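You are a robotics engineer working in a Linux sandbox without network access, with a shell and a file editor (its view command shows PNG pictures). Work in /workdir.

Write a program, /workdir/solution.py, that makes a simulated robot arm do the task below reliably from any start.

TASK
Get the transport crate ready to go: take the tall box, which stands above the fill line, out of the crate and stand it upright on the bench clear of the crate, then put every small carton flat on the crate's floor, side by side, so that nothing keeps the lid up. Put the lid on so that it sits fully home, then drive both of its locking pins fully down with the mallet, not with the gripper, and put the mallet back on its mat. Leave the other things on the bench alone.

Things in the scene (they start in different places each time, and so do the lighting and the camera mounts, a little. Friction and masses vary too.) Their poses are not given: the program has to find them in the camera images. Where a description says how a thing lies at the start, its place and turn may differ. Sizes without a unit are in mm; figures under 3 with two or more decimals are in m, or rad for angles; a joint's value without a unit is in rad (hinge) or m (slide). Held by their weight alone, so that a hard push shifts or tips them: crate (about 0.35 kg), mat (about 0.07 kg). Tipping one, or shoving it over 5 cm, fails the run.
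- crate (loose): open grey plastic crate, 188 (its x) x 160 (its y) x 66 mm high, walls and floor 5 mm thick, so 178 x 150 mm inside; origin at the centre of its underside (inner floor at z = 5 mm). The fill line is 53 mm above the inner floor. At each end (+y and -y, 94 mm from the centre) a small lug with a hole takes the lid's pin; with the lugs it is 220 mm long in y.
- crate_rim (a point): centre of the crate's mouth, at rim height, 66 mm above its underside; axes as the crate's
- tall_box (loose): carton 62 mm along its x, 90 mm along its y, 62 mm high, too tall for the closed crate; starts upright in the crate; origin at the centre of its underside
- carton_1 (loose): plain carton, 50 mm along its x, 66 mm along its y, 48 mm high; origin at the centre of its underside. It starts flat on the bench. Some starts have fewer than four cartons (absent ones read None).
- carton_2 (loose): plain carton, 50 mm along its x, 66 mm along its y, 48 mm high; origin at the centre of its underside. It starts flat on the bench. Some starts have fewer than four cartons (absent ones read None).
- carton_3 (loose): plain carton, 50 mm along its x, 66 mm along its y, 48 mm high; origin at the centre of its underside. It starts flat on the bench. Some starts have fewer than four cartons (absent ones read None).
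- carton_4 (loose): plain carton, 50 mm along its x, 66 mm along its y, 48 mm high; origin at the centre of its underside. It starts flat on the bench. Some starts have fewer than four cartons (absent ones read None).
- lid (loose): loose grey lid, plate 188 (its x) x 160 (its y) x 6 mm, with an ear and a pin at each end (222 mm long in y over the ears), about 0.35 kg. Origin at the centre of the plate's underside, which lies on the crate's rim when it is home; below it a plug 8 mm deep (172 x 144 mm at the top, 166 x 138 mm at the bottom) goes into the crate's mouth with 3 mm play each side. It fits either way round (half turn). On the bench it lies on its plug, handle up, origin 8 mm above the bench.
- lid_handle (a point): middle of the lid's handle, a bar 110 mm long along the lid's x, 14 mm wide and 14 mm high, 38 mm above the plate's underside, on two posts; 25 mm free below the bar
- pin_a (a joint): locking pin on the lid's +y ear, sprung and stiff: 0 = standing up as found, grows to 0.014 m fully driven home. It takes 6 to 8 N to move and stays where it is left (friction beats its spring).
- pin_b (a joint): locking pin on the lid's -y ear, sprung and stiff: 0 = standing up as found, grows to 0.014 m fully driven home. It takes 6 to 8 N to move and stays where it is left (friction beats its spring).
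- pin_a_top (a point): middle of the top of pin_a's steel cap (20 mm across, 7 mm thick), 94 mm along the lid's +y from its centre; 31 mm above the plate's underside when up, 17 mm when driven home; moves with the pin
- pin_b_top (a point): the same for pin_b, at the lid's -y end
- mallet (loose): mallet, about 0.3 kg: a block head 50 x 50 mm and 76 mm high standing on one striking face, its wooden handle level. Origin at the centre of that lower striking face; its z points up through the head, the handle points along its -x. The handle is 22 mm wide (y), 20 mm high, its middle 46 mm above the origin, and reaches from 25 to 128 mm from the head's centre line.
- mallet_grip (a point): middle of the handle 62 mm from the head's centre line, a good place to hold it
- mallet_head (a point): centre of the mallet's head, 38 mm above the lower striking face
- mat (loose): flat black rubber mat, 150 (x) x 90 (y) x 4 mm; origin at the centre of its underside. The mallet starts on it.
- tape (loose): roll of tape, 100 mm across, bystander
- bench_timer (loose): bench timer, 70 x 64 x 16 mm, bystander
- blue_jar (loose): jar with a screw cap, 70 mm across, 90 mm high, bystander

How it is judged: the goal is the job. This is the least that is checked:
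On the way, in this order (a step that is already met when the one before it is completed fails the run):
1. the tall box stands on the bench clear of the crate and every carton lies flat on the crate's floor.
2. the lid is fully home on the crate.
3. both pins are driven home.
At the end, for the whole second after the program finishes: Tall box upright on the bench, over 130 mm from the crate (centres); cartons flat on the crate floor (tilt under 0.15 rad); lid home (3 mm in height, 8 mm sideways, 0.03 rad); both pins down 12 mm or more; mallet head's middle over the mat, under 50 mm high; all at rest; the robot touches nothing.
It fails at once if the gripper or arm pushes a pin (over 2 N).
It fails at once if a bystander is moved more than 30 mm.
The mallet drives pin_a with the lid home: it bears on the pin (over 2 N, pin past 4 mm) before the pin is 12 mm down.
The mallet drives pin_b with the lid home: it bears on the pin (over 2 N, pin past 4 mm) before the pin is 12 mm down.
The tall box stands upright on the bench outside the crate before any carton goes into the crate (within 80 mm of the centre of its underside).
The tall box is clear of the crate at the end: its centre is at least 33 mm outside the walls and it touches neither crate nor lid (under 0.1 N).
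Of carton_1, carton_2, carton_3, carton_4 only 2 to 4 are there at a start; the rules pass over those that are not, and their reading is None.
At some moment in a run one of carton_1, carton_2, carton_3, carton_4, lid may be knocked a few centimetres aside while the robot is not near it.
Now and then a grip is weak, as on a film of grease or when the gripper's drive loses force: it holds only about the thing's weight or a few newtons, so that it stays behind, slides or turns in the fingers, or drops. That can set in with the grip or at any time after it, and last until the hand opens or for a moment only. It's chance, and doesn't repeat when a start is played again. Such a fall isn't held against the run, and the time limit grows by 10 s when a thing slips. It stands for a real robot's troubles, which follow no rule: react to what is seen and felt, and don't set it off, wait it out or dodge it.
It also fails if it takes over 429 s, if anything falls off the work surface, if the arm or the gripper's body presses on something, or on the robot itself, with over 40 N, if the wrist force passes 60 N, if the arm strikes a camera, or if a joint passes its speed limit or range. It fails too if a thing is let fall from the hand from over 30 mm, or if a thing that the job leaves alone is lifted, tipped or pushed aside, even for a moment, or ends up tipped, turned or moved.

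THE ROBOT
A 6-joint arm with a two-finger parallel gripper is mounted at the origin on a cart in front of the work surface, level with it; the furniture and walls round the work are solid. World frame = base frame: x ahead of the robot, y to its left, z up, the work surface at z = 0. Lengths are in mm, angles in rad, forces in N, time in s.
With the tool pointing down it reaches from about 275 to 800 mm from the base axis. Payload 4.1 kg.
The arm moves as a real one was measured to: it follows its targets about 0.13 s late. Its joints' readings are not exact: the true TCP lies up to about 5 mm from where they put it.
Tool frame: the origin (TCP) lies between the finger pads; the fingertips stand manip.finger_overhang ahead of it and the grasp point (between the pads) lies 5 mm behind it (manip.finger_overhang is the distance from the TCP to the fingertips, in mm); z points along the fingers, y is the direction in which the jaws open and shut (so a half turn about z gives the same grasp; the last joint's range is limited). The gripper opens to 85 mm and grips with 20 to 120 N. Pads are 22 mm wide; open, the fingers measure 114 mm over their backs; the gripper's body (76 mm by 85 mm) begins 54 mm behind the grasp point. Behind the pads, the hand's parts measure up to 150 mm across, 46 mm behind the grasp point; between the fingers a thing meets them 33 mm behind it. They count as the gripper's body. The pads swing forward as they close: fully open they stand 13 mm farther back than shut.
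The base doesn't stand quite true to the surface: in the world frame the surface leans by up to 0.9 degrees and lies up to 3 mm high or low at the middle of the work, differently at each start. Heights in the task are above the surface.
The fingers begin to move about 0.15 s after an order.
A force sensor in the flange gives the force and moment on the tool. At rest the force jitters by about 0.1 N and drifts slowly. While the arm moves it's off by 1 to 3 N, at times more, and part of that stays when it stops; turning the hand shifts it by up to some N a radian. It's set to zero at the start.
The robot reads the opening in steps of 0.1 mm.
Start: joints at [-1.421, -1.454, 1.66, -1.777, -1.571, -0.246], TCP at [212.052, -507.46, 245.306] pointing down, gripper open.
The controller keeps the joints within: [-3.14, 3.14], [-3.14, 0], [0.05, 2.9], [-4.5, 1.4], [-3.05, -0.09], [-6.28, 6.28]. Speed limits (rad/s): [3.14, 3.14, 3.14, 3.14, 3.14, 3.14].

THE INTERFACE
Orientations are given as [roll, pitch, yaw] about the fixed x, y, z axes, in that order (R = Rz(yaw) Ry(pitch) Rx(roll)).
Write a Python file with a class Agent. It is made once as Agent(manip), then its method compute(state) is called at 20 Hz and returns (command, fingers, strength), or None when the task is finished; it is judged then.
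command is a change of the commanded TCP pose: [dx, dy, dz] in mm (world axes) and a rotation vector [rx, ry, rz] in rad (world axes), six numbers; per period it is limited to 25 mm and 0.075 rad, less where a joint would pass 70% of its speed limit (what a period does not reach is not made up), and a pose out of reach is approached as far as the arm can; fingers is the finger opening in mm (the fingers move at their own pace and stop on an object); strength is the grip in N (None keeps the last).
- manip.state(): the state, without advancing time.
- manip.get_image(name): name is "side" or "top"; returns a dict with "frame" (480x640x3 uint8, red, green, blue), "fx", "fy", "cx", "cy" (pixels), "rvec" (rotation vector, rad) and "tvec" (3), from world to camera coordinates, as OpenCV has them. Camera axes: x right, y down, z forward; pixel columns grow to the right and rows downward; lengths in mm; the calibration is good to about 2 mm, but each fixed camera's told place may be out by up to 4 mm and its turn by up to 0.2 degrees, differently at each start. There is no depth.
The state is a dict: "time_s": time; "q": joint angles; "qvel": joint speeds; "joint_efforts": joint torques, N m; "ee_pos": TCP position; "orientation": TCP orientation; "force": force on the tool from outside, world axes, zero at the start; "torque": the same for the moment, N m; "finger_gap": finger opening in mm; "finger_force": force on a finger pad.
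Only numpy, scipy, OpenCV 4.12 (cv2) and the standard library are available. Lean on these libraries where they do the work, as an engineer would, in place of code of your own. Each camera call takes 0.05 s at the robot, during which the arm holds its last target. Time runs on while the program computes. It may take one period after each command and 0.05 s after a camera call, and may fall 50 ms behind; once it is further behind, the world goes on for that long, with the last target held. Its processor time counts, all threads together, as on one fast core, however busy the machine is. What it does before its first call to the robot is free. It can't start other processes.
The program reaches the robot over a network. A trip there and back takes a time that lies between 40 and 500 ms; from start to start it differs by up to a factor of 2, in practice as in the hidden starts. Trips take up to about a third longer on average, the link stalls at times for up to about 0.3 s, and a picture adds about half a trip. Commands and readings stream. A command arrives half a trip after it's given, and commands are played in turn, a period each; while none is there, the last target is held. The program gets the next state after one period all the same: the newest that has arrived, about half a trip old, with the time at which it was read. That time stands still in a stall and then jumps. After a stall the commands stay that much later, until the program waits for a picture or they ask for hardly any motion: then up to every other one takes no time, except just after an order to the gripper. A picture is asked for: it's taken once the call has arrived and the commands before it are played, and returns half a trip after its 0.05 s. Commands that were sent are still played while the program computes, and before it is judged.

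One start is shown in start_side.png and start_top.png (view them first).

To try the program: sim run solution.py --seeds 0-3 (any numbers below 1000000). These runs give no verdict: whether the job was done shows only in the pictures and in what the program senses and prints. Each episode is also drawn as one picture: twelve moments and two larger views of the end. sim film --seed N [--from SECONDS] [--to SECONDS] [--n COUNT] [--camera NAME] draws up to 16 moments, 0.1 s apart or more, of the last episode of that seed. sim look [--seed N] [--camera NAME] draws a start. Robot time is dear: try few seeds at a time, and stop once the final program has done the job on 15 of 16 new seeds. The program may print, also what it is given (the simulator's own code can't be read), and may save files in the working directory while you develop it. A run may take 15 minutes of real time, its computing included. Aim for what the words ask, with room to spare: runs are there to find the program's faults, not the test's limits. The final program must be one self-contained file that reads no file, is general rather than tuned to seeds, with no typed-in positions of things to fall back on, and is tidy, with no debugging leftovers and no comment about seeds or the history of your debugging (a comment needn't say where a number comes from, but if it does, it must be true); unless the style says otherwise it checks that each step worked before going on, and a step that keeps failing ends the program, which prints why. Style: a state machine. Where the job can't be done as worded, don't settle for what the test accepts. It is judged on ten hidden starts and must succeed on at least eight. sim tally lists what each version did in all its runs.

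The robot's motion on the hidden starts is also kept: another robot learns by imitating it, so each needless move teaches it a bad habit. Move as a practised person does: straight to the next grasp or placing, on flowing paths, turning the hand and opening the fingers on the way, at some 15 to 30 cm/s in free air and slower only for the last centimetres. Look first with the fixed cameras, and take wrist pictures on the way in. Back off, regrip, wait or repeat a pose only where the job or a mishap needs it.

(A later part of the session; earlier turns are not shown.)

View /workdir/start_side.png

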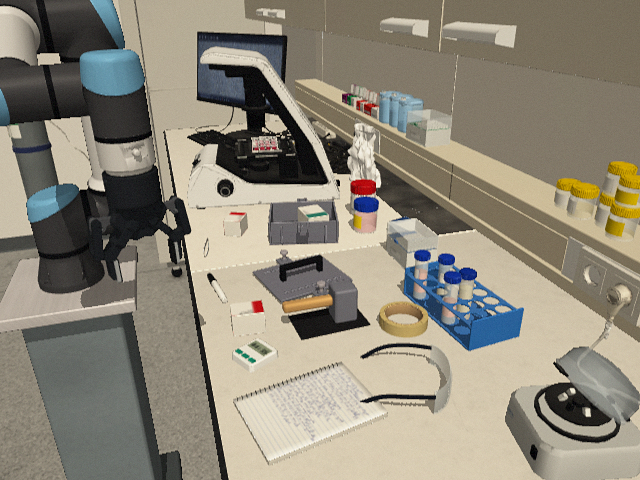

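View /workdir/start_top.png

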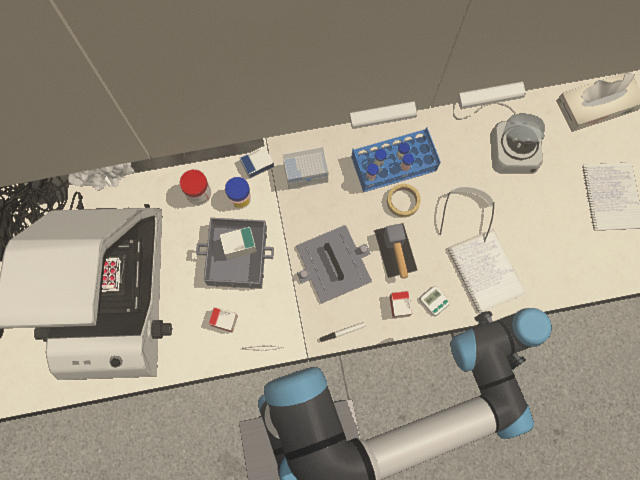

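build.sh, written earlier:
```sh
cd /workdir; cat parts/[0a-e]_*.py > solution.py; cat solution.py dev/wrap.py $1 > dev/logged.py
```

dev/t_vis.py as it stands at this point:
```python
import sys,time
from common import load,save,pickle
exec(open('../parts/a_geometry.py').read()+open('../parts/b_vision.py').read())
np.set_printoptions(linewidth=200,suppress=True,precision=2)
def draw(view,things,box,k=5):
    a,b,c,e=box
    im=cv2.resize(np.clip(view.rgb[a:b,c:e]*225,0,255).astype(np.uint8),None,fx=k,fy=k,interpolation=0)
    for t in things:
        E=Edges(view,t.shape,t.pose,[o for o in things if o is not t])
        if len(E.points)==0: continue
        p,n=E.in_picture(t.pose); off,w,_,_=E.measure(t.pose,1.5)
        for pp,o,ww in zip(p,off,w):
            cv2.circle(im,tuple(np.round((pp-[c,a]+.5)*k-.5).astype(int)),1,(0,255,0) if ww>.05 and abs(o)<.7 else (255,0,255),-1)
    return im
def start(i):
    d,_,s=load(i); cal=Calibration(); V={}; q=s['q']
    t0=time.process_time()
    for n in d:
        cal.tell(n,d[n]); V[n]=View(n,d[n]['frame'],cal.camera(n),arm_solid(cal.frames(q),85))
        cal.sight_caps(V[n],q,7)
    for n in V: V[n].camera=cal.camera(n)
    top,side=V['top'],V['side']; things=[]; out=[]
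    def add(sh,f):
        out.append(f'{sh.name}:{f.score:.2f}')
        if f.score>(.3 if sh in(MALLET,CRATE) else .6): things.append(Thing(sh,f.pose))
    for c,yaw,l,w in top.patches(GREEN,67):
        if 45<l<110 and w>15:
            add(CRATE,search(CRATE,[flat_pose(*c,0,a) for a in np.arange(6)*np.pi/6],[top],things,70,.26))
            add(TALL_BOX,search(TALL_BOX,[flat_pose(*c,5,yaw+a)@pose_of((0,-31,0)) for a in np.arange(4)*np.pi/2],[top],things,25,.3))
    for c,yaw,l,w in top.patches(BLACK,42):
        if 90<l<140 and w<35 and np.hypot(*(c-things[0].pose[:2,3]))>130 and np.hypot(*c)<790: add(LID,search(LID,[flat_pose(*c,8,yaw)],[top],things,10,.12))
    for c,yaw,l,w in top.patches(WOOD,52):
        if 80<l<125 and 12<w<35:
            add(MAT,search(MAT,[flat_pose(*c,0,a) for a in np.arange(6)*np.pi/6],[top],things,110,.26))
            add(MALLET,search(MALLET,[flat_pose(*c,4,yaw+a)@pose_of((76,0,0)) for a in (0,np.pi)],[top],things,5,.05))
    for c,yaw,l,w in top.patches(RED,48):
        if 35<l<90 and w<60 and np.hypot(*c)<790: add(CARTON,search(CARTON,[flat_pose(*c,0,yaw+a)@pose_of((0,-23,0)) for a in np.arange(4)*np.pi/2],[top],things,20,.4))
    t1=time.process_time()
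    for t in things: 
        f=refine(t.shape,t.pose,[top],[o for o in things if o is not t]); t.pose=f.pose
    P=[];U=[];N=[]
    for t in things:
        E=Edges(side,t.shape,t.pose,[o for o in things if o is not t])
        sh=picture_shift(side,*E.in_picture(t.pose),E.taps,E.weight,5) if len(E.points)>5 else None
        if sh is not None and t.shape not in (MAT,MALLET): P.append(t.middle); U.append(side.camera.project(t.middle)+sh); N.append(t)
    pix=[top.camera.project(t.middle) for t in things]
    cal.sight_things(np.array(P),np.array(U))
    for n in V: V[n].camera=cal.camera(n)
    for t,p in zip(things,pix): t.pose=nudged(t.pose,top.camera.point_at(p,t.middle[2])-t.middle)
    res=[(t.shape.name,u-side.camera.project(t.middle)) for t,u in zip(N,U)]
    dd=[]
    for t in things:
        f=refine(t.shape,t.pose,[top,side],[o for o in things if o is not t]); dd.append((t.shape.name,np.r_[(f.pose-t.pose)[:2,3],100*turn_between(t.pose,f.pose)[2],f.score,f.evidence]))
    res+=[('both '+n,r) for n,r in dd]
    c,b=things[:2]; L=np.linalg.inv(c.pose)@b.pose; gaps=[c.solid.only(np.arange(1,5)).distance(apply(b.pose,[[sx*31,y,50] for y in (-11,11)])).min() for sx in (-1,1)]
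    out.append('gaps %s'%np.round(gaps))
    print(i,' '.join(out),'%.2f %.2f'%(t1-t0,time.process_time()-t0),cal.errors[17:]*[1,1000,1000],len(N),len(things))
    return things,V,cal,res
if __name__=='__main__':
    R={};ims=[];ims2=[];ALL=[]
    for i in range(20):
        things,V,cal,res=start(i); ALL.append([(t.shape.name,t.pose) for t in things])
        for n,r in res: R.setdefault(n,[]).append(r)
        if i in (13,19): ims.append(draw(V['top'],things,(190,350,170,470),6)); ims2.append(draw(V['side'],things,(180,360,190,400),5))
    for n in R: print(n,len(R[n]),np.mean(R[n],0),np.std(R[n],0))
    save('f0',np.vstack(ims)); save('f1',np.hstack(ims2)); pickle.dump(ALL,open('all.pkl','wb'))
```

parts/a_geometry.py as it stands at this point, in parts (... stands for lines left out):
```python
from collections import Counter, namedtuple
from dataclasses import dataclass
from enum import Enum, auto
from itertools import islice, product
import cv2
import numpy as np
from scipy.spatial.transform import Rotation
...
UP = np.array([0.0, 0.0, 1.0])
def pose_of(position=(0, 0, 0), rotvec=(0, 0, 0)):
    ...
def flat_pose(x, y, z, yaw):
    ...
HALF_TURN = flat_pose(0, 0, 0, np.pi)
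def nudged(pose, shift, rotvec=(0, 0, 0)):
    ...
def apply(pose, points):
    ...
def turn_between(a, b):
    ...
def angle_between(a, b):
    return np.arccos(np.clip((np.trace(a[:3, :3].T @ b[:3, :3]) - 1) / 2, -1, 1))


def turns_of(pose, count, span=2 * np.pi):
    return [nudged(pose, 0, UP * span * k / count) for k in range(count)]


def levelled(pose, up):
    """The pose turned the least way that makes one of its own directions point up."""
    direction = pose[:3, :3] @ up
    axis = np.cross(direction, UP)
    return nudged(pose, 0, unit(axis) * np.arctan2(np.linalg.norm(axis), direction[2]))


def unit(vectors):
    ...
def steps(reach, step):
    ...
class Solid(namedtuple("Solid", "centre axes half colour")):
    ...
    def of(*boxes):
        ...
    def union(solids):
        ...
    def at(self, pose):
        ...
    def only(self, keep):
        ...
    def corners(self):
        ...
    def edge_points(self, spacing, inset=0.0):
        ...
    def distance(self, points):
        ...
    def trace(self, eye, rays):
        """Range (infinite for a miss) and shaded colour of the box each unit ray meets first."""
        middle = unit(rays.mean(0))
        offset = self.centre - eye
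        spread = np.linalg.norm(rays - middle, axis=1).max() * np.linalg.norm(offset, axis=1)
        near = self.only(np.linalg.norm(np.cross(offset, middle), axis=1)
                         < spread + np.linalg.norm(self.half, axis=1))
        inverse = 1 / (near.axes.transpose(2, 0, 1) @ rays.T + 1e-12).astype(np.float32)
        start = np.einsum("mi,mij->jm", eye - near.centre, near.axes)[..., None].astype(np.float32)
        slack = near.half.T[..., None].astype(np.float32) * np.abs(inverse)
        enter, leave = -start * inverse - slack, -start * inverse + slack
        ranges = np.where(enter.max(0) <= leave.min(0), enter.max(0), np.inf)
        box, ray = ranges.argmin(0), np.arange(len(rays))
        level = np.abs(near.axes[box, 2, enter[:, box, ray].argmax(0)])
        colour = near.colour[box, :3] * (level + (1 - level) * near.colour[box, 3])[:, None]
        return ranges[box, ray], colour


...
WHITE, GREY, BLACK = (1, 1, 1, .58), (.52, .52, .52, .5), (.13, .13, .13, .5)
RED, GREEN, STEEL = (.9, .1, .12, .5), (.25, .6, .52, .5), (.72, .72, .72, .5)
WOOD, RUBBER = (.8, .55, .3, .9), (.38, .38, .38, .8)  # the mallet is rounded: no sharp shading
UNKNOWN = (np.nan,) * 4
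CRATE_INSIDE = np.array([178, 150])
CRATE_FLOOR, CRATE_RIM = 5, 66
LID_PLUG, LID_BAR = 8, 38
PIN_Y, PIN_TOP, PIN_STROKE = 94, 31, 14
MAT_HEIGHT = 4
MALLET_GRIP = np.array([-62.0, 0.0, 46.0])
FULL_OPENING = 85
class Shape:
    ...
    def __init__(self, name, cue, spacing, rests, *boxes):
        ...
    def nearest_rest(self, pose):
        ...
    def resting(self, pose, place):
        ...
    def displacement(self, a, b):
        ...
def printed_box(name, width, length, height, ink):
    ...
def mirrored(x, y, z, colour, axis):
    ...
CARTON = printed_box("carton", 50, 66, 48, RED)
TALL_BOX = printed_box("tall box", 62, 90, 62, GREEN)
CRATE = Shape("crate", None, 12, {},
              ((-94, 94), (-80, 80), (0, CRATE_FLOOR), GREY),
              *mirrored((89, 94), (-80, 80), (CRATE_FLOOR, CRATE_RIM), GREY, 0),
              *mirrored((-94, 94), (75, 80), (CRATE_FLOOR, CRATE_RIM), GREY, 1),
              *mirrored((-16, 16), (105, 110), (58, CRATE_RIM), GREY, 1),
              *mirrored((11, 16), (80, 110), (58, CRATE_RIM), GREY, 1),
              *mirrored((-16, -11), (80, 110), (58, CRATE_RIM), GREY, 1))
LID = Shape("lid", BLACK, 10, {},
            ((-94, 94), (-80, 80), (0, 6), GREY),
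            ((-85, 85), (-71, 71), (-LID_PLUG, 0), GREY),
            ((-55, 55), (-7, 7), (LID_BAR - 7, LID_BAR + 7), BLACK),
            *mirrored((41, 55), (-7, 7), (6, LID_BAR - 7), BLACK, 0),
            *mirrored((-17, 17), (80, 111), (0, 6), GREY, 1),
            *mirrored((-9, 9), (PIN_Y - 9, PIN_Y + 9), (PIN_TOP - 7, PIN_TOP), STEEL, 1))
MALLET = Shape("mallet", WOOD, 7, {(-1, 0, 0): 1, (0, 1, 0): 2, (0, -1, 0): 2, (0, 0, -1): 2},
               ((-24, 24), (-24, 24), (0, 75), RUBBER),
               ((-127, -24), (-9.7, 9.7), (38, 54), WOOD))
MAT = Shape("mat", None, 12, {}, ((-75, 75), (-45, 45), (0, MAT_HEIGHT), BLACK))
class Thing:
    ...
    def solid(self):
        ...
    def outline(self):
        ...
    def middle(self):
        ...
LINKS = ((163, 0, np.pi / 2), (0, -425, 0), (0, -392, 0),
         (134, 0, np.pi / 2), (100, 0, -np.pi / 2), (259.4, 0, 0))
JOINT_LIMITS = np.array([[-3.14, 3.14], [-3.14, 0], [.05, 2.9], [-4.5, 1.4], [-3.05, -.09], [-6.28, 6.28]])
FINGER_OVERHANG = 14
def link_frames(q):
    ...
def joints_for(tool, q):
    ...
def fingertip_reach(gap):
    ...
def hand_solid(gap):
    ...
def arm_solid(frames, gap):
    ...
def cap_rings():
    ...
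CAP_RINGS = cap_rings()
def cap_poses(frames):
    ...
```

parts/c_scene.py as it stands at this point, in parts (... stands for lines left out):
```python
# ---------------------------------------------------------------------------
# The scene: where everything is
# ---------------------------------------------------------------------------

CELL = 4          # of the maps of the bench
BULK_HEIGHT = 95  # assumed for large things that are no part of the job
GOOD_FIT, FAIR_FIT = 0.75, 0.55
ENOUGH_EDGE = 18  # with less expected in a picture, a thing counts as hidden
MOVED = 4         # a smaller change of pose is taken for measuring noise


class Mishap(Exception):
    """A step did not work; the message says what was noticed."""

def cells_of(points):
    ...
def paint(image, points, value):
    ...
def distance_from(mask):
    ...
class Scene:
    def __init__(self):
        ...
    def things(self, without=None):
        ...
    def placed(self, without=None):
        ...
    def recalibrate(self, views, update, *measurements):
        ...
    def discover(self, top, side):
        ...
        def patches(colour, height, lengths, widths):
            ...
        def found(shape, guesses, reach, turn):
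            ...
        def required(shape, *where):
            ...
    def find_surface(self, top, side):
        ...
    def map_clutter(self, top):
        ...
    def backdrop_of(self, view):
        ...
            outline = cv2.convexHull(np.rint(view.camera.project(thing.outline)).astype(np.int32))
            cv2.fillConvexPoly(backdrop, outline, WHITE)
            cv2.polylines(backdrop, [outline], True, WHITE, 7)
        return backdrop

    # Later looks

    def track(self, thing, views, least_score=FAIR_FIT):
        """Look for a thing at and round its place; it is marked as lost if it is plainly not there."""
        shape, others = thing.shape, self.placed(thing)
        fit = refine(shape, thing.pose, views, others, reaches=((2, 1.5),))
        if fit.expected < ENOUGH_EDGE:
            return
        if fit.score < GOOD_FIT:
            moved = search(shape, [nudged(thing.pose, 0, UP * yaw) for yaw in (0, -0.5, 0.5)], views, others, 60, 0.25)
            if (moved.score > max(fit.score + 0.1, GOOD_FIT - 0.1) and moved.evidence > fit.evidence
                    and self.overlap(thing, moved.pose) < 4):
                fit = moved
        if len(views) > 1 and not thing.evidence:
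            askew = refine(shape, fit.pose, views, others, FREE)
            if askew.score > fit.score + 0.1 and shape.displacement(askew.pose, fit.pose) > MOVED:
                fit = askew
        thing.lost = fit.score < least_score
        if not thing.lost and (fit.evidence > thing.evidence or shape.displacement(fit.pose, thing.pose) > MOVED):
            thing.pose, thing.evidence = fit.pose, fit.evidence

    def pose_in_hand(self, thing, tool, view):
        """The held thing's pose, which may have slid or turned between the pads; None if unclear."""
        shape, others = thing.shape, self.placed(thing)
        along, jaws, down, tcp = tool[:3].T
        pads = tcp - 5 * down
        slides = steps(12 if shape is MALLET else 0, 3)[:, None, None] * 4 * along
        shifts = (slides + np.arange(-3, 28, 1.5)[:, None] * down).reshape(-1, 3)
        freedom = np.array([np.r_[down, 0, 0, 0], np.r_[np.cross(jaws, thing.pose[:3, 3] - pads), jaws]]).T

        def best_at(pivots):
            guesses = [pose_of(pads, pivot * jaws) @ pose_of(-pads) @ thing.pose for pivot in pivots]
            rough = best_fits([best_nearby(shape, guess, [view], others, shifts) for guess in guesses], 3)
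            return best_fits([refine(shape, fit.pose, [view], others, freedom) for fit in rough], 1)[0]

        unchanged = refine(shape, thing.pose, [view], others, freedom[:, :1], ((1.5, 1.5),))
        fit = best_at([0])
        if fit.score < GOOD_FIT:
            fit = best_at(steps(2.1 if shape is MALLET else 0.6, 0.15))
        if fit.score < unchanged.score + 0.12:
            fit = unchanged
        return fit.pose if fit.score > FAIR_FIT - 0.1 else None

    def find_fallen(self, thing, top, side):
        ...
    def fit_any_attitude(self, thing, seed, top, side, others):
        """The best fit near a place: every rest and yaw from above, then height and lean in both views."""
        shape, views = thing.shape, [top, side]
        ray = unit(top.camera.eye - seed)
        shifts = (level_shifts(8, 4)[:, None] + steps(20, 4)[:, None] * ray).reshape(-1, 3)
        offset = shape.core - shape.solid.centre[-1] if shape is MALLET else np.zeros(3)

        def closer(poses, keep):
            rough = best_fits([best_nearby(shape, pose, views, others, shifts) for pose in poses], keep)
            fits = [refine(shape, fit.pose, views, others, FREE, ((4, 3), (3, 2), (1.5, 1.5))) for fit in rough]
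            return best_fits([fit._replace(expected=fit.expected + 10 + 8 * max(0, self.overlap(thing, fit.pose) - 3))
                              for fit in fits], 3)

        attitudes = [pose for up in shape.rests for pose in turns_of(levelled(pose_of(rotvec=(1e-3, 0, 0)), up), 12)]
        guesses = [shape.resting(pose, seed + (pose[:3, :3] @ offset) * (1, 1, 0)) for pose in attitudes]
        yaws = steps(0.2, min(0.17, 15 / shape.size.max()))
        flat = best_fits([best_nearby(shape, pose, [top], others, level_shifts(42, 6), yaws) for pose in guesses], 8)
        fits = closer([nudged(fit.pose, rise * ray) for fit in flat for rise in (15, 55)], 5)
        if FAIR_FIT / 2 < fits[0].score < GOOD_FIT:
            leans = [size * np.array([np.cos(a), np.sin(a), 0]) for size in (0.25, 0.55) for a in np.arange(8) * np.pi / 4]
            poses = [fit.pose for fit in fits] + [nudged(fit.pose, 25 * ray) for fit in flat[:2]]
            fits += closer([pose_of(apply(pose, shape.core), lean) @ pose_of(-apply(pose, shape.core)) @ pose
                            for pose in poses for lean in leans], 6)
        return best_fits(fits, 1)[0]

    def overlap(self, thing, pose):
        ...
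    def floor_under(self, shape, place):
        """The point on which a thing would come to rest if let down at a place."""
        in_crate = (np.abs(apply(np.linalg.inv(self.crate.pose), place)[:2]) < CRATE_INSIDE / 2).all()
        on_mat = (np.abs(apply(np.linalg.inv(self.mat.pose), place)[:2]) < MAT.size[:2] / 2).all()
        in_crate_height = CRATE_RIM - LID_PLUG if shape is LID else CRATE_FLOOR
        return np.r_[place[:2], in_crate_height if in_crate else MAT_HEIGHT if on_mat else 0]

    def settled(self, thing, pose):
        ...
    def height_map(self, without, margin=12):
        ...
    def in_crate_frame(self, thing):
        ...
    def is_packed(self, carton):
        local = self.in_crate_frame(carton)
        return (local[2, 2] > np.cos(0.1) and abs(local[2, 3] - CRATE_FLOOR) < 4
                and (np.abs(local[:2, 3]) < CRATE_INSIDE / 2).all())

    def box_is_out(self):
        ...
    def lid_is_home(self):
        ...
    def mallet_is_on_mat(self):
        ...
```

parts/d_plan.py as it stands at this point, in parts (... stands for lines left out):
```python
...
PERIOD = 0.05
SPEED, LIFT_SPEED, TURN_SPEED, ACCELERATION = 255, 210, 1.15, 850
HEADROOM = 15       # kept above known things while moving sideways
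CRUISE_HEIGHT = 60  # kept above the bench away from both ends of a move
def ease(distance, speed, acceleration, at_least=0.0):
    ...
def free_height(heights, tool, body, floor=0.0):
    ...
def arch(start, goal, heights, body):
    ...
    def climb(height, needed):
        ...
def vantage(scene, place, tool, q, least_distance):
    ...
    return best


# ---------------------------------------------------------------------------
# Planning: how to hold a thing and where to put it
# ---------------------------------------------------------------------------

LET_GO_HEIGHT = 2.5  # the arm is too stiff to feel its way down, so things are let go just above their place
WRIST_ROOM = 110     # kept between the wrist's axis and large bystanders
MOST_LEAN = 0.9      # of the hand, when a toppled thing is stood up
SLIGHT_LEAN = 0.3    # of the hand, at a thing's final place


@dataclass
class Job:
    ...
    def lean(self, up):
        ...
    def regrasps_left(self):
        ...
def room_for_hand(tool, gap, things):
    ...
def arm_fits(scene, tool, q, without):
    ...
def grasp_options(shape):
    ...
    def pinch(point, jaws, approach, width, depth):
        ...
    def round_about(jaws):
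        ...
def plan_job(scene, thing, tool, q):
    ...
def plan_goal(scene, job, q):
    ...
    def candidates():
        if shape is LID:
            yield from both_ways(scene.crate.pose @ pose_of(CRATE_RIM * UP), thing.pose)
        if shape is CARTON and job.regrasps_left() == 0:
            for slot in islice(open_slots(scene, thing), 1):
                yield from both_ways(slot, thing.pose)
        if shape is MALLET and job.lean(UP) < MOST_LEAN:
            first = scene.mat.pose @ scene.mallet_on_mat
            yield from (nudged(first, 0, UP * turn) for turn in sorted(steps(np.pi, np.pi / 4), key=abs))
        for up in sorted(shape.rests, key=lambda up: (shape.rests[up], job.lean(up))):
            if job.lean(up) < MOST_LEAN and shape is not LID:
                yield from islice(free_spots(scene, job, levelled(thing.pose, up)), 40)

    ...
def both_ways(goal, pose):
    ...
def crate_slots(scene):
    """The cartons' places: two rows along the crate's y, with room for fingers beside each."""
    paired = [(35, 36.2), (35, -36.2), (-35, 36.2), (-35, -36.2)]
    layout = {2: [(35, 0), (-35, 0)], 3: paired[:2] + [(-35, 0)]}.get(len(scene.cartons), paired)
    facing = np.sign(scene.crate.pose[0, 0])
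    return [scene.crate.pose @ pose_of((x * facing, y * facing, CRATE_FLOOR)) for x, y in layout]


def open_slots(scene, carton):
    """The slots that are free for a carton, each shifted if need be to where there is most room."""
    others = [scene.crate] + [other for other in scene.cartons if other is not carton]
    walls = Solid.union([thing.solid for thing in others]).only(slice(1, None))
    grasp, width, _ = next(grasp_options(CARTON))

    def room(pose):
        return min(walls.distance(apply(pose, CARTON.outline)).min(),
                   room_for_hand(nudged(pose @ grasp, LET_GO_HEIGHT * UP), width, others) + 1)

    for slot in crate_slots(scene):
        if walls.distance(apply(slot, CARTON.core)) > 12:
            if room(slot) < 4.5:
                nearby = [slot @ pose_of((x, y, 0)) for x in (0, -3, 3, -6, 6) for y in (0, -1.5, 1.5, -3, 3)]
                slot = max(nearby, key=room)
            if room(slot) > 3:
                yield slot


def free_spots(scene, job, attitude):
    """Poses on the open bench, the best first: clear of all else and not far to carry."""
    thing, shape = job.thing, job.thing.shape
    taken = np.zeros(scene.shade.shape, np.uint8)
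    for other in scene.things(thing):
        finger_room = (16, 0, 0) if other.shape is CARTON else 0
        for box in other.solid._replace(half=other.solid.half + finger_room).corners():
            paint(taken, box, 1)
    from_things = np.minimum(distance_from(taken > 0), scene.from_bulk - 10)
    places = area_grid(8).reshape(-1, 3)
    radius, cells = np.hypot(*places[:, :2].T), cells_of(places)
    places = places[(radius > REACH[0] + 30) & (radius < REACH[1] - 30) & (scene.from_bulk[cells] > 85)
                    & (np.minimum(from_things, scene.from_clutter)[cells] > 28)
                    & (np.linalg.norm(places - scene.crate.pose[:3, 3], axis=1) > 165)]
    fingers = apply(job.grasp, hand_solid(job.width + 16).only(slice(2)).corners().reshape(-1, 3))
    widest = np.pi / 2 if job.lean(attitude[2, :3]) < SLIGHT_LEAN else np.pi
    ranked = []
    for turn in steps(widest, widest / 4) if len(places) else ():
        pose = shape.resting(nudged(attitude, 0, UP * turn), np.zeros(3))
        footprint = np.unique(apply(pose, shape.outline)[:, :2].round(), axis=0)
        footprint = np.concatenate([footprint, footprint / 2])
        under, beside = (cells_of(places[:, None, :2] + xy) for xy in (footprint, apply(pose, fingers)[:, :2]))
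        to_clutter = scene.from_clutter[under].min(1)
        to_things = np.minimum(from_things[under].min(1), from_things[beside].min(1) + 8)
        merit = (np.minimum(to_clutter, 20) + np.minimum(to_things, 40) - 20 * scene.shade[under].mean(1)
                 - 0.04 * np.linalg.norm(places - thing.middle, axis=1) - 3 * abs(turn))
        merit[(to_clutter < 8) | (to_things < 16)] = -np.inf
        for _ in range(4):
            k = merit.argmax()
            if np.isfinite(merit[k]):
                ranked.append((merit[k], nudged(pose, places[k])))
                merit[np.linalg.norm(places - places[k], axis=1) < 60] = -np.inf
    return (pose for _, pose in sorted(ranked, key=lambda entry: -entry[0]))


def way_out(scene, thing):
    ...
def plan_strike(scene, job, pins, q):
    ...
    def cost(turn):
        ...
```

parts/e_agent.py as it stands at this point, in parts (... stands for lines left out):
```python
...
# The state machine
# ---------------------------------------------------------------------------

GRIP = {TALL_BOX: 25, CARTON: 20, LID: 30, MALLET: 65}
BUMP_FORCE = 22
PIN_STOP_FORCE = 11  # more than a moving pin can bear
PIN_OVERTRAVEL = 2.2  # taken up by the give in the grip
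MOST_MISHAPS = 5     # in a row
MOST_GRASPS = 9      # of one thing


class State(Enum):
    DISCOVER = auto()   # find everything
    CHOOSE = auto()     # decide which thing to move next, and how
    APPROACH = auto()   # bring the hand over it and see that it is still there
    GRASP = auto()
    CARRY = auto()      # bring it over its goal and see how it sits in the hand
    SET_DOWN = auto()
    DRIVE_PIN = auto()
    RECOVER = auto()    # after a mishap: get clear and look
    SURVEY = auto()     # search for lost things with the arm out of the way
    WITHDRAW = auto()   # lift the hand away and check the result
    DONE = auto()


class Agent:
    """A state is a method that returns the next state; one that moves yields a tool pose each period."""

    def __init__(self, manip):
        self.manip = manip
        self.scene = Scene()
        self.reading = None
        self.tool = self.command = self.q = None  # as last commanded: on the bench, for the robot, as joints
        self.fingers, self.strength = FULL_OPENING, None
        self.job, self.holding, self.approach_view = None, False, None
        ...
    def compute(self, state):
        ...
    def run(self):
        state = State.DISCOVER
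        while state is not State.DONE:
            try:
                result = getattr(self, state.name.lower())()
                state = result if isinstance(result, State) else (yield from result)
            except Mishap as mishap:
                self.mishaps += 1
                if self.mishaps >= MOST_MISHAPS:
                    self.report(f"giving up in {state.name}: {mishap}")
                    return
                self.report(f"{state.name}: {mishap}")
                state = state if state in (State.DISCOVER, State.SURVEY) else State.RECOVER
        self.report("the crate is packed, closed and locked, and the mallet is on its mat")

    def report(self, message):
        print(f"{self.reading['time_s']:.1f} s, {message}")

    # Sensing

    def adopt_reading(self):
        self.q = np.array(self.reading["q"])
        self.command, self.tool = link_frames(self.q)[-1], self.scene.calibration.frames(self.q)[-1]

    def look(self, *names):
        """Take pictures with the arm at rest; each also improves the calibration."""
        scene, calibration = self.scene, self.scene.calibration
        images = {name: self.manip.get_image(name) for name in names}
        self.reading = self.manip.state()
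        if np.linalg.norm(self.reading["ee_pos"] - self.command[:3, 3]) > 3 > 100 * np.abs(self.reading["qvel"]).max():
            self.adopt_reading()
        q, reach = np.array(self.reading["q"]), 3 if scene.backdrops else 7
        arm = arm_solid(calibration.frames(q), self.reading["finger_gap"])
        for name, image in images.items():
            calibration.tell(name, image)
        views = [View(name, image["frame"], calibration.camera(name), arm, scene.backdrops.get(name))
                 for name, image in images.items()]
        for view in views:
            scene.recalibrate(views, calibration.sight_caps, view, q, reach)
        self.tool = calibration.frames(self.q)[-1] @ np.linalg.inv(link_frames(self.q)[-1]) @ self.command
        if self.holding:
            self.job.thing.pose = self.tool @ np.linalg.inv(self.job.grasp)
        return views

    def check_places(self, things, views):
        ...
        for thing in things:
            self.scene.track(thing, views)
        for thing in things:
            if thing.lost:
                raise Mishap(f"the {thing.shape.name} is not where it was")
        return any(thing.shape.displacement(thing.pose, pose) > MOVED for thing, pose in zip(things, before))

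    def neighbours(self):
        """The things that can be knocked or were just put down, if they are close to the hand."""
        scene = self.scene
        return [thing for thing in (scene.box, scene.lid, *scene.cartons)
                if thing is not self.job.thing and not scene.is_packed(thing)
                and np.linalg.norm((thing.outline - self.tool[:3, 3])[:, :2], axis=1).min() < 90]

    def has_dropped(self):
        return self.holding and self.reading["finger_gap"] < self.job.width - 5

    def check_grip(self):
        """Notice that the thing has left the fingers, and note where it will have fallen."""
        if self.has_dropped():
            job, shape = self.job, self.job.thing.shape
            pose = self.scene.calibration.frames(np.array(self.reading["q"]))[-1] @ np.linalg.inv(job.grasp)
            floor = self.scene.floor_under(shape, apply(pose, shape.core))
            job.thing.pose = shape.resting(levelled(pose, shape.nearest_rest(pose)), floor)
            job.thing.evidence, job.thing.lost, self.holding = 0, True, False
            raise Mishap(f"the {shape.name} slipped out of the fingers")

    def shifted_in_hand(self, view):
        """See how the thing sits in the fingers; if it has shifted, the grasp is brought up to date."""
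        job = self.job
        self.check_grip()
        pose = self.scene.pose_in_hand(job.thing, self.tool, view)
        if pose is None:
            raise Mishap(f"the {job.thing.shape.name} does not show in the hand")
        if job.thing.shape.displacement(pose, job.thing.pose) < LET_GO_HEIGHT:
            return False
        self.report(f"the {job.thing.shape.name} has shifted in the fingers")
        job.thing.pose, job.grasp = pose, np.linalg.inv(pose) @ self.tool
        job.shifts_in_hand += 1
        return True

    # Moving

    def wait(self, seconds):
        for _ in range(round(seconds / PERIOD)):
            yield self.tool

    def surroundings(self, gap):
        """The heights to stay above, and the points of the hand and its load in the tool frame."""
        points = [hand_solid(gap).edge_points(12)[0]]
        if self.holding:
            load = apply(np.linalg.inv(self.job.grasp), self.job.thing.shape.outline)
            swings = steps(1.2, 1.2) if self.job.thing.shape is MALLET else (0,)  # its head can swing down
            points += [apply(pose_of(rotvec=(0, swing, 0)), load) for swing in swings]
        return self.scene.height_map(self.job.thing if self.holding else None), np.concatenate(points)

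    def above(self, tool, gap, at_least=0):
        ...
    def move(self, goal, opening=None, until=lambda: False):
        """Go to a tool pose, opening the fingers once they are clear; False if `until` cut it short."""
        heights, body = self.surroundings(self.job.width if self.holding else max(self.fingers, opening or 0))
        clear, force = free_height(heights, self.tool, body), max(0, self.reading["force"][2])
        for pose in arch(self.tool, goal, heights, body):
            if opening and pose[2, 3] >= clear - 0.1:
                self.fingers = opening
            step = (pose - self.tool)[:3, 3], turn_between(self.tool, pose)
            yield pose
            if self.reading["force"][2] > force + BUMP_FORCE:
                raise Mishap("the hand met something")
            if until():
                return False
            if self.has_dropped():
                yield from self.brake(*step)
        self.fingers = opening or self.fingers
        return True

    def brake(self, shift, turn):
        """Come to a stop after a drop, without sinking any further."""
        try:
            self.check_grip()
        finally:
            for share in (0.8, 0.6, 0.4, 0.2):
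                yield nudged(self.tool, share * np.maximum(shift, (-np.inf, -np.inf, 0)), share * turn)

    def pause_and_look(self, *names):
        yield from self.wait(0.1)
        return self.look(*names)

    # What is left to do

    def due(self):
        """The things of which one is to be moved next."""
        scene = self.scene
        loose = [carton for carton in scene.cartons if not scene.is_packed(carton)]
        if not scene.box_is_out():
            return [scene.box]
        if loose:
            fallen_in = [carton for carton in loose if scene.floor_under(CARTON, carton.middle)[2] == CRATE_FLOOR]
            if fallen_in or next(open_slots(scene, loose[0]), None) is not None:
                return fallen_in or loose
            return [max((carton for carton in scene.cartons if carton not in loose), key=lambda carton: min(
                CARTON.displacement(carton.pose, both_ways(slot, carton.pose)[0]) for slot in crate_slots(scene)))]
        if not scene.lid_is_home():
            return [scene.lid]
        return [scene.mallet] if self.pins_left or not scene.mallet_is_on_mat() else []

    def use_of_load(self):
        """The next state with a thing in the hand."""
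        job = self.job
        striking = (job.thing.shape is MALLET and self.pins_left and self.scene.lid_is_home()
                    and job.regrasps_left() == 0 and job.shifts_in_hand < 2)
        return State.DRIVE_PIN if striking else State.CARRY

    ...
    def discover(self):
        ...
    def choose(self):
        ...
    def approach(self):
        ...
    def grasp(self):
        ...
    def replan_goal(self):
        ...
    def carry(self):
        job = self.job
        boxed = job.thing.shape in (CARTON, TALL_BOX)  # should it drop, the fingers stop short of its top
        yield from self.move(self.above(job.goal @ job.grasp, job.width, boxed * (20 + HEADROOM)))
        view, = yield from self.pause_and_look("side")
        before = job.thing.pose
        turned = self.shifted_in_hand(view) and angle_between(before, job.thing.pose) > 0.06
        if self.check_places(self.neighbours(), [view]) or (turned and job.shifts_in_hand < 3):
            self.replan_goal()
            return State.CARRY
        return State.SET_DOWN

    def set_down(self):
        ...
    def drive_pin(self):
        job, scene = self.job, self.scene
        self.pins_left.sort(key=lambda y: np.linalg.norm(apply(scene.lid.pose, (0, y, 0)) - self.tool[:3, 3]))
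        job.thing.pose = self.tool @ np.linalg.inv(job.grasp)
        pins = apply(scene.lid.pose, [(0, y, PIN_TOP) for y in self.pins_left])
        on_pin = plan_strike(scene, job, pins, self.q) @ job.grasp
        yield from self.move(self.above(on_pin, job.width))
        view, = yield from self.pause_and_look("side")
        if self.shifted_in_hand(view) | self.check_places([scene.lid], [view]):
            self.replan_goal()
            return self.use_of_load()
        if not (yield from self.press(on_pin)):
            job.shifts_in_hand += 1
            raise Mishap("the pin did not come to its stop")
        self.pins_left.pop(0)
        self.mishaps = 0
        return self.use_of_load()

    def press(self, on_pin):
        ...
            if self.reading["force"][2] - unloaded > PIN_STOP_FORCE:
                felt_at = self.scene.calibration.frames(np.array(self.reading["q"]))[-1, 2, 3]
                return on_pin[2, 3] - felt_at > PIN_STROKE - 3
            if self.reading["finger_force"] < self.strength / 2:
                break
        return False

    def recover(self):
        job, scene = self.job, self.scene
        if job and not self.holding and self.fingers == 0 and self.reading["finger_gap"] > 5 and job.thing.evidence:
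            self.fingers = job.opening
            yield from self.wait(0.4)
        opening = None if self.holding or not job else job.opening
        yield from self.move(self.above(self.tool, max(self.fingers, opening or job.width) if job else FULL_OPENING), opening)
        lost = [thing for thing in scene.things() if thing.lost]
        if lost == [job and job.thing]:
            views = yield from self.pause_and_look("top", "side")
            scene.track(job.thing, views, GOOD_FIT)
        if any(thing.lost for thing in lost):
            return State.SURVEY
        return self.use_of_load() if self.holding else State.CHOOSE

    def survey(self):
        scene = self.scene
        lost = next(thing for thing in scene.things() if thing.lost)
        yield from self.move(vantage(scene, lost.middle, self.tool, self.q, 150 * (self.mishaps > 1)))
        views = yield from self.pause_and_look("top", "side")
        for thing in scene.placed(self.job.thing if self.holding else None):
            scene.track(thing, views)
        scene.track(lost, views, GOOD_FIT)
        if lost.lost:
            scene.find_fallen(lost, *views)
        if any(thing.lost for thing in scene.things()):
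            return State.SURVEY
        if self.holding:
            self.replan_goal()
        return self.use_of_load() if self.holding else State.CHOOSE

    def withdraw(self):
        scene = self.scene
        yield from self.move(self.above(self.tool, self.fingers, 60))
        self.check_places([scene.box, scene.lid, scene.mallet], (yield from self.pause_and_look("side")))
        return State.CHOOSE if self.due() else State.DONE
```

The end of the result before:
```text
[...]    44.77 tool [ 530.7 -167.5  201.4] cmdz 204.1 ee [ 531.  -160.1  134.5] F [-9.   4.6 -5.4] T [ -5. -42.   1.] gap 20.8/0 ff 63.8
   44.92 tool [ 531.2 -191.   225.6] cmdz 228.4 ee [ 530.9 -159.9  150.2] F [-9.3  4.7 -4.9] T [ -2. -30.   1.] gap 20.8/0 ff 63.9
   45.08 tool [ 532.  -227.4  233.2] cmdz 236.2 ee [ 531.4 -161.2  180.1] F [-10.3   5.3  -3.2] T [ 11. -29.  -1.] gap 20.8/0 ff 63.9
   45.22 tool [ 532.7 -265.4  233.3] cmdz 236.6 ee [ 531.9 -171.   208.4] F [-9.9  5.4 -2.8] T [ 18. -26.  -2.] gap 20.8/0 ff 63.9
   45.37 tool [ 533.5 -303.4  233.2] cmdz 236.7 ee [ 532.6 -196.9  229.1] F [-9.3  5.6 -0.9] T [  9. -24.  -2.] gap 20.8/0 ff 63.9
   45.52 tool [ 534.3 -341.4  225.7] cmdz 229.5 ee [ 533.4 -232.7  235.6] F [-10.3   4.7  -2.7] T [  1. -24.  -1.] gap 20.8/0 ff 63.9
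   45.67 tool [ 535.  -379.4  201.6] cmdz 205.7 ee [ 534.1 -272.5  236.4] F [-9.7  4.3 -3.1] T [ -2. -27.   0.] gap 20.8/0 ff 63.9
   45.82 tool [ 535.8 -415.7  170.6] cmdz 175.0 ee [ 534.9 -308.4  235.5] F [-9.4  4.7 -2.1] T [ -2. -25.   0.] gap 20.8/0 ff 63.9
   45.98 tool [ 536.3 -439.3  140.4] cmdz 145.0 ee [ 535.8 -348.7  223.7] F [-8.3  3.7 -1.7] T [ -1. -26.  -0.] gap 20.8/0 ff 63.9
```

```bash
cd /workdir/parts; python3 - <<'E'
def sub(s,a,b):
    assert a in s, a
    return s.replace(a,b)
s=open('a_geometry.py').read()
s=sub(s,"""        near = self.only(np.linalg.norm(np.cross(offset, middle), axis=1)
                         < spread + np.linalg.norm(self.half, axis=1))
""","""        aside = np.linalg.norm(np.cross(offset, middle), axis=1) - spread - np.linalg.norm(self.half, axis=1)
        near = self.only(aside <= max(0, aside.min()))
""")
s=sub(s,'''def levelled(pose, up):''','''def swung(pose, point, rotvec):
    """The pose turned about a point."""
    return pose_of(point, rotvec) @ pose_of(-point) @ pose


def levelled(pose, up):''')
s=sub(s,'''    axis = np.cross(direction, UP)
    return nudged(pose, 0, unit(axis) * np.arctan2(np.linalg.norm(axis), direction[2]))''','''    axis = np.cross(direction, UP) + (1e-7, 0, 0)
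    return nudged(pose, 0, axis / np.linalg.norm(axis) * np.arctan2(np.linalg.norm(axis), direction[2]))''')
open('a_geometry.py','w').write(s)

s=open('c_scene.py').read()
s=sub(s,"GOOD_FIT, FAIR_FIT = 0.75, 0.55\n","GOOD_FIT, SURE_FIT, FAIR_FIT = 0.75, 0.65, 0.55\nFAINT_FIT = 0.38  # what is left of a thing's edges in the arm's shadow\n")
old=s[s.index("    def track("):s.index("    def pose_in_hand")]
s=s.replace(old,'''    def track(self, thing, views, least_score=FAINT_FIT):
        """Look for a thing at and round its place; it is marked as lost if it is plainly not there."""
        shape, others = thing.shape, self.placed(thing)
        fit = refine(shape, thing.pose, views, others, reaches=((2, 1.5),))
        if fit.expected < ENOUGH_EDGE:
            return
        if fit.score < GOOD_FIT:
            guesses = [nudged(thing.pose, 0, UP * yaw) for yaw in (0, -0.5, 0.5)]
            nearby = search(shape, guesses, views, others, 60, 0.25)
            if nearby.score > fit.score + 0.1 and nearby.evidence > fit.evidence and self.overlap(thing, nearby.pose) < 4:
                fit = nearby
        if len(views) > 1 and not thing.evidence:
            askew = refine(shape, fit.pose, views, others, FREE)
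            if askew.score > fit.score + 0.1 and shape.displacement(askew.pose, fit.pose) > MOVED:
                fit = askew
        moved = shape.displacement(fit.pose, thing.pose)
        thing.lost = fit.score < max(least_score, SURE_FIT * (moved > 2 * MOVED))
        if not thing.lost and fit.score > SURE_FIT and (fit.evidence > thing.evidence or moved > MOVED):
            thing.pose, thing.evidence = fit.pose, fit.evidence

''')
s=sub(s,"pose_of(pads, pivot * jaws) @ pose_of(-pads) @ thing.pose","swung(thing.pose, pads, pivot * jaws)")
s=sub(s,"""        if fit.score < GOOD_FIT:
            fit = best_at(""","""        if fit.score < (GOOD_FIT if shape is MALLET else FAIR_FIT):
            fit = best_at(""")
s=sub(s,"return fit.pose if fit.score > FAIR_FIT - 0.1 else None","return fit.pose if fit.score > FAINT_FIT else None")
s=sub(s,"""closer([pose_of(apply(pose, shape.core), lean) @ pose_of(-apply(pose, shape.core)) @ pose
                            for pose in poses for lean in leans], 6)""","closer([swung(pose, apply(pose, shape.core), lean) for pose in poses for lean in leans], 6)")
s=sub(s,"levelled(pose_of(rotvec=(1e-3, 0, 0)), up)","levelled(np.eye(4), up)")
open('c_scene.py','w').write(s)

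s=open('d_plan.py').read()
s=sub(s,"LET_GO_HEIGHT = 2.5","LET_GO_HEIGHT = 3.5")
s=sub(s,"""            for slot in islice(open_slots(scene, thing), 1):
                yield from both_ways(slot, thing.pose)
""","""            slot = next_slot(scene, thing)
            yield from () if slot is None else both_ways(slot, thing.pose)
""")
old=s[s.index("def open_slots"):s.index("def free_spots")]
s=s.replace(old,'''def next_slot(scene, carton):
    """A place in the crate for a carton that leaves room for those still to come; None if there is none."""
    inside = [other for other in scene.cartons if other is not carton and scene.is_over_crate(other.middle)]
    to_come = len(scene.cartons) - len(inside)
    walls = Solid.union([thing.solid for thing in [scene.crate] + inside]).only(slice(1, None))
    grasp, width, _ = next(grasp_options(CARTON))

    def is_free(slot):
        return (walls.distance(apply(slot, CARTON.outline)).min() > 4
                and room_for_hand(nudged(slot @ grasp, LET_GO_HEIGHT * UP), width, [scene.crate] + inside) > 3)

    free = [slot for slot in crate_slots(scene) if is_free(slot)]
    return free[0] if len(free) >= to_come else makeshift_slot(scene, inside, to_come)


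def makeshift_slot(scene, inside, to_come):
    """With cartons out of line in the crate: the first place of a packing that works from one corner."""
    middle, floor = CRATE_INSIDE // 2, np.ones(CRATE_INSIDE, np.uint8)
    for other in inside:
        outline = apply(scene.in_crate_frame(other), CARTON.outline)[:, :2] + middle
        cv2.fillConvexPoly(floor, cv2.convexHull(np.rint(outline[:, ::-1]).astype(np.int32)), 0)
    for margin, corner, order in product((5, 3.5), product((1, -1), repeat=2), ((0, 1), (1, 0))):
        free, slots = floor.copy(), []
        for crosswise in np.repeat(order, to_come):
            body, fingers = (np.roll(size, crosswise) for size in (CARTON.size[:2].round(), (CARTON.size[0] + 29, 22)))
            fits = np.argwhere(np.logical_and(*(
                cv2.erode(free, np.ones((size + 2 * margin).astype(int) | 1), borderValue=0) for size in (body, fingers))))
            if len(fits) and len(slots) < to_come:
                place = fits[(fits @ corner).argmax()]
                low, high = (place - body / 2).astype(int), (place + body / 2).astype(int)
                free[low[0]:high[0], low[1]:high[1]] = 0
                slots.append(flat_pose(*(place - middle), CRATE_FLOOR, crosswise * np.pi / 2))
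        if len(slots) == to_come:
            return scene.crate.pose @ slots[0]
    return None


''')
open('d_plan.py','w').write(s)

s=open('c_scene.py').read()
s=sub(s,"""        in_crate = (np.abs(apply(np.linalg.inv(self.crate.pose), place)[:2]) < CRATE_INSIDE / 2).all()
""","")
s=sub(s,"""        in_crate_height = CRATE_RIM - LID_PLUG if shape is LID else CRATE_FLOOR
        return np.r_[place[:2], in_crate_height if in_crate else MAT_HEIGHT if on_mat else 0]
""","""        in_crate = CRATE_RIM - LID_PLUG if shape is LID else CRATE_FLOOR
        return np.r_[place[:2], in_crate if self.is_over_crate(place) else MAT_HEIGHT * on_mat]

    def is_over_crate(self, point):
        return (np.abs(apply(np.linalg.inv(self.crate.pose), point)[:2]) < CRATE_INSIDE / 2 + 5).all()
""")
s=sub(s,"""        return (local[2, 2] > np.cos(0.1) and abs(local[2, 3] - CRATE_FLOOR) < 4
                and (np.abs(local[:2, 3]) < CRATE_INSIDE / 2).all())""","""        return local[2, 2] > np.cos(0.1) and abs(local[2, 3] - CRATE_FLOOR) < 4 and self.is_over_crate(carton.middle)""")
open('c_scene.py','w').write(s)

s=open('e_agent.py').read()
s=sub(s,"""    RECOVER = auto()    # after a mishap: get clear and look
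""","""    LET_GO = auto()     # open the fingers after a grasp that is not to be carried through
    RECOVER = auto()    # after a mishap: get clear and look
""")
s=sub(s,"""    DONE = auto()

""","""    DONE = auto()


# Where a mishap leads, if not to RECOVER.
AFTER_MISHAP = {State.DISCOVER: State.DISCOVER, State.GRASP: State.LET_GO, State.SURVEY: State.SURVEY}

""")
s=sub(s,"state = state if state in (State.DISCOVER, State.SURVEY) else State.RECOVER","state = AFTER_MISHAP.get(state, State.RECOVER)")
s=sub(s,"MOST_MISHAPS = 5 ","SHIFTED = 2.5        # a smaller shift in the hand is taken for measuring noise\nMOST_MISHAPS = 5 ")
s=sub(s,"job.thing.pose) < LET_GO_HEIGHT:","job.thing.pose) < SHIFTED:")
old=s[s.index("    def neighbours("):s.index("    def has_dropped")]
s=s.replace(old,'''    def neighbours(self):
        """The loose things close to the hand; those in the crate only if it is about to go in there."""
        scene, place = self.scene, self.tool[:3, 3]
        into_crate = scene.is_over_crate(place) and self.job.thing.shape is CARTON
        return [thing for thing in (scene.box, scene.lid, *scene.cartons)
                if thing is not self.job.thing and (into_crate or not scene.is_packed(thing))
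                and np.linalg.norm((thing.outline - place)[:, :2], axis=1).min() < 90]

''')
old=s[s.index("    def has_dropped"):s.index("    def shifted_in_hand")]
s=s.replace(old,'''    def has_dropped(self):
        return self.holding and self.reading["finger_gap"] < self.job.width - 5

    def note_drop(self):
        """Mark the thing as lost below where it left the fingers; returns the mishap."""
        job, shape = self.job, self.job.thing.shape
        pose = self.measured_tool() @ np.linalg.inv(job.grasp)
        floor = self.scene.floor_under(shape, apply(pose, shape.core))
        job.thing.pose = shape.resting(levelled(pose, shape.nearest_rest(pose)), floor)
        job.thing.evidence, job.thing.lost, self.holding = 0, True, False
        return Mishap(f"the {shape.name} slipped out of the fingers")

''')
s=sub(s,"""        job = self.job
        self.check_grip()
""","""        job = self.job
        if self.has_dropped():
            raise self.note_drop()
""")
s=sub(s,"""    def adopt_reading(self):
        self.q = np.array(self.reading["q"])
        self.command, self.tool = link_frames(self.q)[-1], self.scene.calibration.frames(self.q)[-1]
""","""    def measured_tool(self):
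        return self.scene.calibration.frames(np.array(self.reading["q"]))[-1]

    def adopt_reading(self):
        self.q = np.array(self.reading["q"])
        self.command, self.tool = link_frames(self.q)[-1], self.measured_tool()
""")
s=sub(s,"""        if np.linalg.norm(self.reading["ee_pos"] - self.command[:3, 3]) > 3 > 100 * np.abs(self.reading["qvel"]).max():
""","""        at_rest = np.abs(self.reading["qvel"]).max() < 0.02
        if at_rest and np.linalg.norm(self.reading["ee_pos"] - self.command[:3, 3]) > 3:
""")
old=s[s.index("    def surroundings("):s.index("    def pause_and_look")]
s=s.replace(old,'''    def surroundings(self, opening):
        """The heights to stay above, and the points of the hand and its load in the tool frame."""
        if not self.holding:
            return self.scene.height_map(None), hand_solid(max(self.fingers, opening)).edge_points(12)[0]
        job = self.job
        load = apply(np.linalg.inv(job.grasp), job.thing.shape.outline)
        swings = (-1.2, 0, 1.2) if job.thing.shape is MALLET else (0,)  # its head can swing down
        points = [apply(pose_of(rotvec=(0, swing, 0)), load) for swing in swings]
        return self.scene.height_map(job.thing), np.concatenate(points + [hand_solid(job.width).edge_points(12)[0]])

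    def above(self, tool, opening=0, at_least=0):
        """The pose over a tool pose from which the last stretch down begins."""
        heights, body = self.surroundings(opening)
        return nudged(tool, max(at_least, free_height(heights, tool, body) + 2 - tool[2, 3]) * UP)

    def move(self, goal, opening=0, until=lambda: False):
        """Go to a tool pose, setting the fingers once they are clear; False if `until` cut it short."""
        heights, body = self.surroundings(opening)
        clear, force = free_height(heights, self.tool, body), max(0, self.reading["force"][2])
        for pose in arch(self.tool, goal, heights, body):
            if opening and pose[2, 3] >= clear - 0.1:
                self.fingers = opening
            shift, turn = (pose - self.tool)[:3, 3], turn_between(self.tool, pose)
            yield pose
            if self.reading["force"][2] > force + BUMP_FORCE:
                raise Mishap("the hand met something")
            if until():
                return False
            if self.has_dropped():
                mishap = self.note_drop()
                shift[2] = max(shift[2], 0)
                for share in (0.8, 0.6, 0.4, 0.2):
                    yield nudged(self.tool, share * shift, share * turn)
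                raise mishap
        self.fingers = opening or self.fingers
        return True

''')
old=s[s.index("        if loose:\n"):s.index("        if not scene.lid_is_home():\n            return [scene.lid]")]
s=s.replace(old,'''        if loose:
            fallen_in = [carton for carton in loose if scene.is_over_crate(carton.middle)]
            if fallen_in or next_slot(scene, loose[0]) is not None:
                return fallen_in or loose
            return [carton for carton in scene.cartons if carton not in loose and is_out_of_line(scene, carton)] or loose
''')
s=sub(s,"self.above(job.goal @ job.grasp, job.width, boxed * (20 + HEADROOM))","self.above(job.goal @ job.grasp, at_least=boxed * (20 + HEADROOM))")
s=sub(s,"self.above(on_pin, job.width)","self.above(on_pin)")
s=sub(s,"self.above(self.tool, self.fingers, 60)","self.above(self.tool, at_least=60)")
s=sub(s,"""            self.check_grip()
            if self.reading["force"][2] - unloaded > PIN_STOP_FORCE:
                felt_at = self.scene.calibration.frames(np.array(self.reading["q"]))[-1, 2, 3]
                return on_pin[2, 3] - felt_at > PIN_STROKE - 3
""","""            if self.has_dropped():
                raise self.note_drop()
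            if self.reading["force"][2] - unloaded > PIN_STOP_FORCE:
                return on_pin[2, 3] - self.measured_tool()[2, 3] > PIN_STROKE - 3
""")
old=s[s.index("    def recover("):s.index("    def survey(")]
s=s.replace(old,'''    def let_go(self):
        self.holding, self.fingers = False, self.job.opening
        yield from self.wait(0.6)
        return State.RECOVER

    def recover(self):
        scene = self.scene
        yield from self.move(self.above(self.tool))
        lost = [thing for thing in scene.things() if thing.lost]
        if len(lost) == 1 and not lost[0].evidence:
            scene.track(lost[0], (yield from self.pause_and_look("top", "side")), GOOD_FIT)
        if any(thing.lost for thing in lost):
            return State.SURVEY
        return self.use_of_load() if self.holding else State.CHOOSE

''')
open('e_agent.py','w').write(s)
s=open('d_plan.py').read()
s=sub(s,"def next_slot(",'''def is_out_of_line(scene, carton):
    return all(CARTON.displacement(carton.pose, both_ways(slot, carton.pose)[0]) > MOVED for slot in crate_slots(scene))


def next_slot(''')
open('d_plan.py','w').write(s)
E
cd ..; sh build.sh; sim run dev/logged.py --seeds 2-7
```

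```text
seed 2: ran (75.98 s, 1.88 s of it while the program computed)
  peaks (forces smoothed over 0.04 s; joint_speed as a share of its limit): {'wrist_N': 24.78, 'joint_speed': 0.49}
  printed:
    log /workdir/logs/1799221491_372.pkl
    31.0 s, CARRY: the carton slipped out of the fingers
    59.6 s, DRIVE_PIN: the pin did not come to its stop
    74.5 s, the crate is packed, closed and locked, and the mallet is on its mat
seed 3: stopped at 47.59 s: the force at the wrist passed 60 N (47.59 s, 1.69 s of it while the program computed)
  peaks (forces smoothed over 0.04 s; joint_speed as a share of its limit): {'wrist_N': 62.31, 'joint_speed': 0.37}
  printed:
    log /workdir/logs/1799221491_550.pkl
    27.7 s, something has moved by the lid
    36.6 s, something has moved by the mallet
    44.5 s, something has moved by the mallet
seed 4: ran (62.94 s, 1.72 s of it while the program computed)
  peaks (forces smoothed over 0.04 s; joint_speed as a share of its limit): {'wrist_N': 12.71, 'joint_speed': 0.43}
  printed:
    log /workdir/logs/1799221491_64.pkl
    13.5 s, something has moved by the carton
    27.8 s, the carton has shifted in the fingers
    61.4 s, the crate is packed, closed and locked, and the mallet is on its mat
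seed 5: ran (95.46 s, 2.35 s of it while the program computed)
  peaks (forces smoothed over 0.04 s; joint_speed as a share of its limit): {'wrist_N': 15.21, 'joint_speed': 0.38}
  printed:
    log /workdir/logs/1799221491_74.pkl
    23.7 s, the carton has shifted in the fingers
    51.1 s, something has moved by the mallet
    66.4 s, something has moved by the mallet
    69.7 s, DRIVE_PIN: the mallet slipped out of the fingers
    84.8 s, DRIVE_PIN: the pin did not come to its stop
    91.1 s, the mallet has shifted in the fingers
    94.0 s, the crate is packed, closed and locked, and the mallet is on its mat
seed 6: ran (63.91 s, 1.42 s of it while the program computed)
  peaks (forces smoothed over 0.04 s; joint_speed as a share of its limit): {'wrist_N': 16.23, 'joint_speed': 0.28}
  printed:
    log /workdir/logs/1799221640_265.pkl
    62.5 s, the crate is packed, closed and locked, and the mallet is on its mat
seed 7: ran (67.98 s, 2.35 s of it while the program computed)
  peaks (forces smoothed over 0.04 s; joint_speed as a share of its limit): {'wrist_N': 20.33, 'joint_speed': 0.5}
  printed:
    log /workdir/logs/1799221669_236.pkl
    66.5 s, the crate is packed, closed and locked, and the mallet is on its mat
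seed 2 drawn, picture: /workdir/pics/film_43_2.png
seed 3 drawn, picture: /workdir/pics/film_43_3.png
seed 4 drawn, picture: /workdir/pics/film_43_4.png
seed 5 drawn, picture: /workdir/pics/film_43_5.png
seed 6 drawn, picture: /workdir/pics/film_43_6.png
seed 7 drawn, picture: /workdir/pics/film_43_7.png
6 run
```

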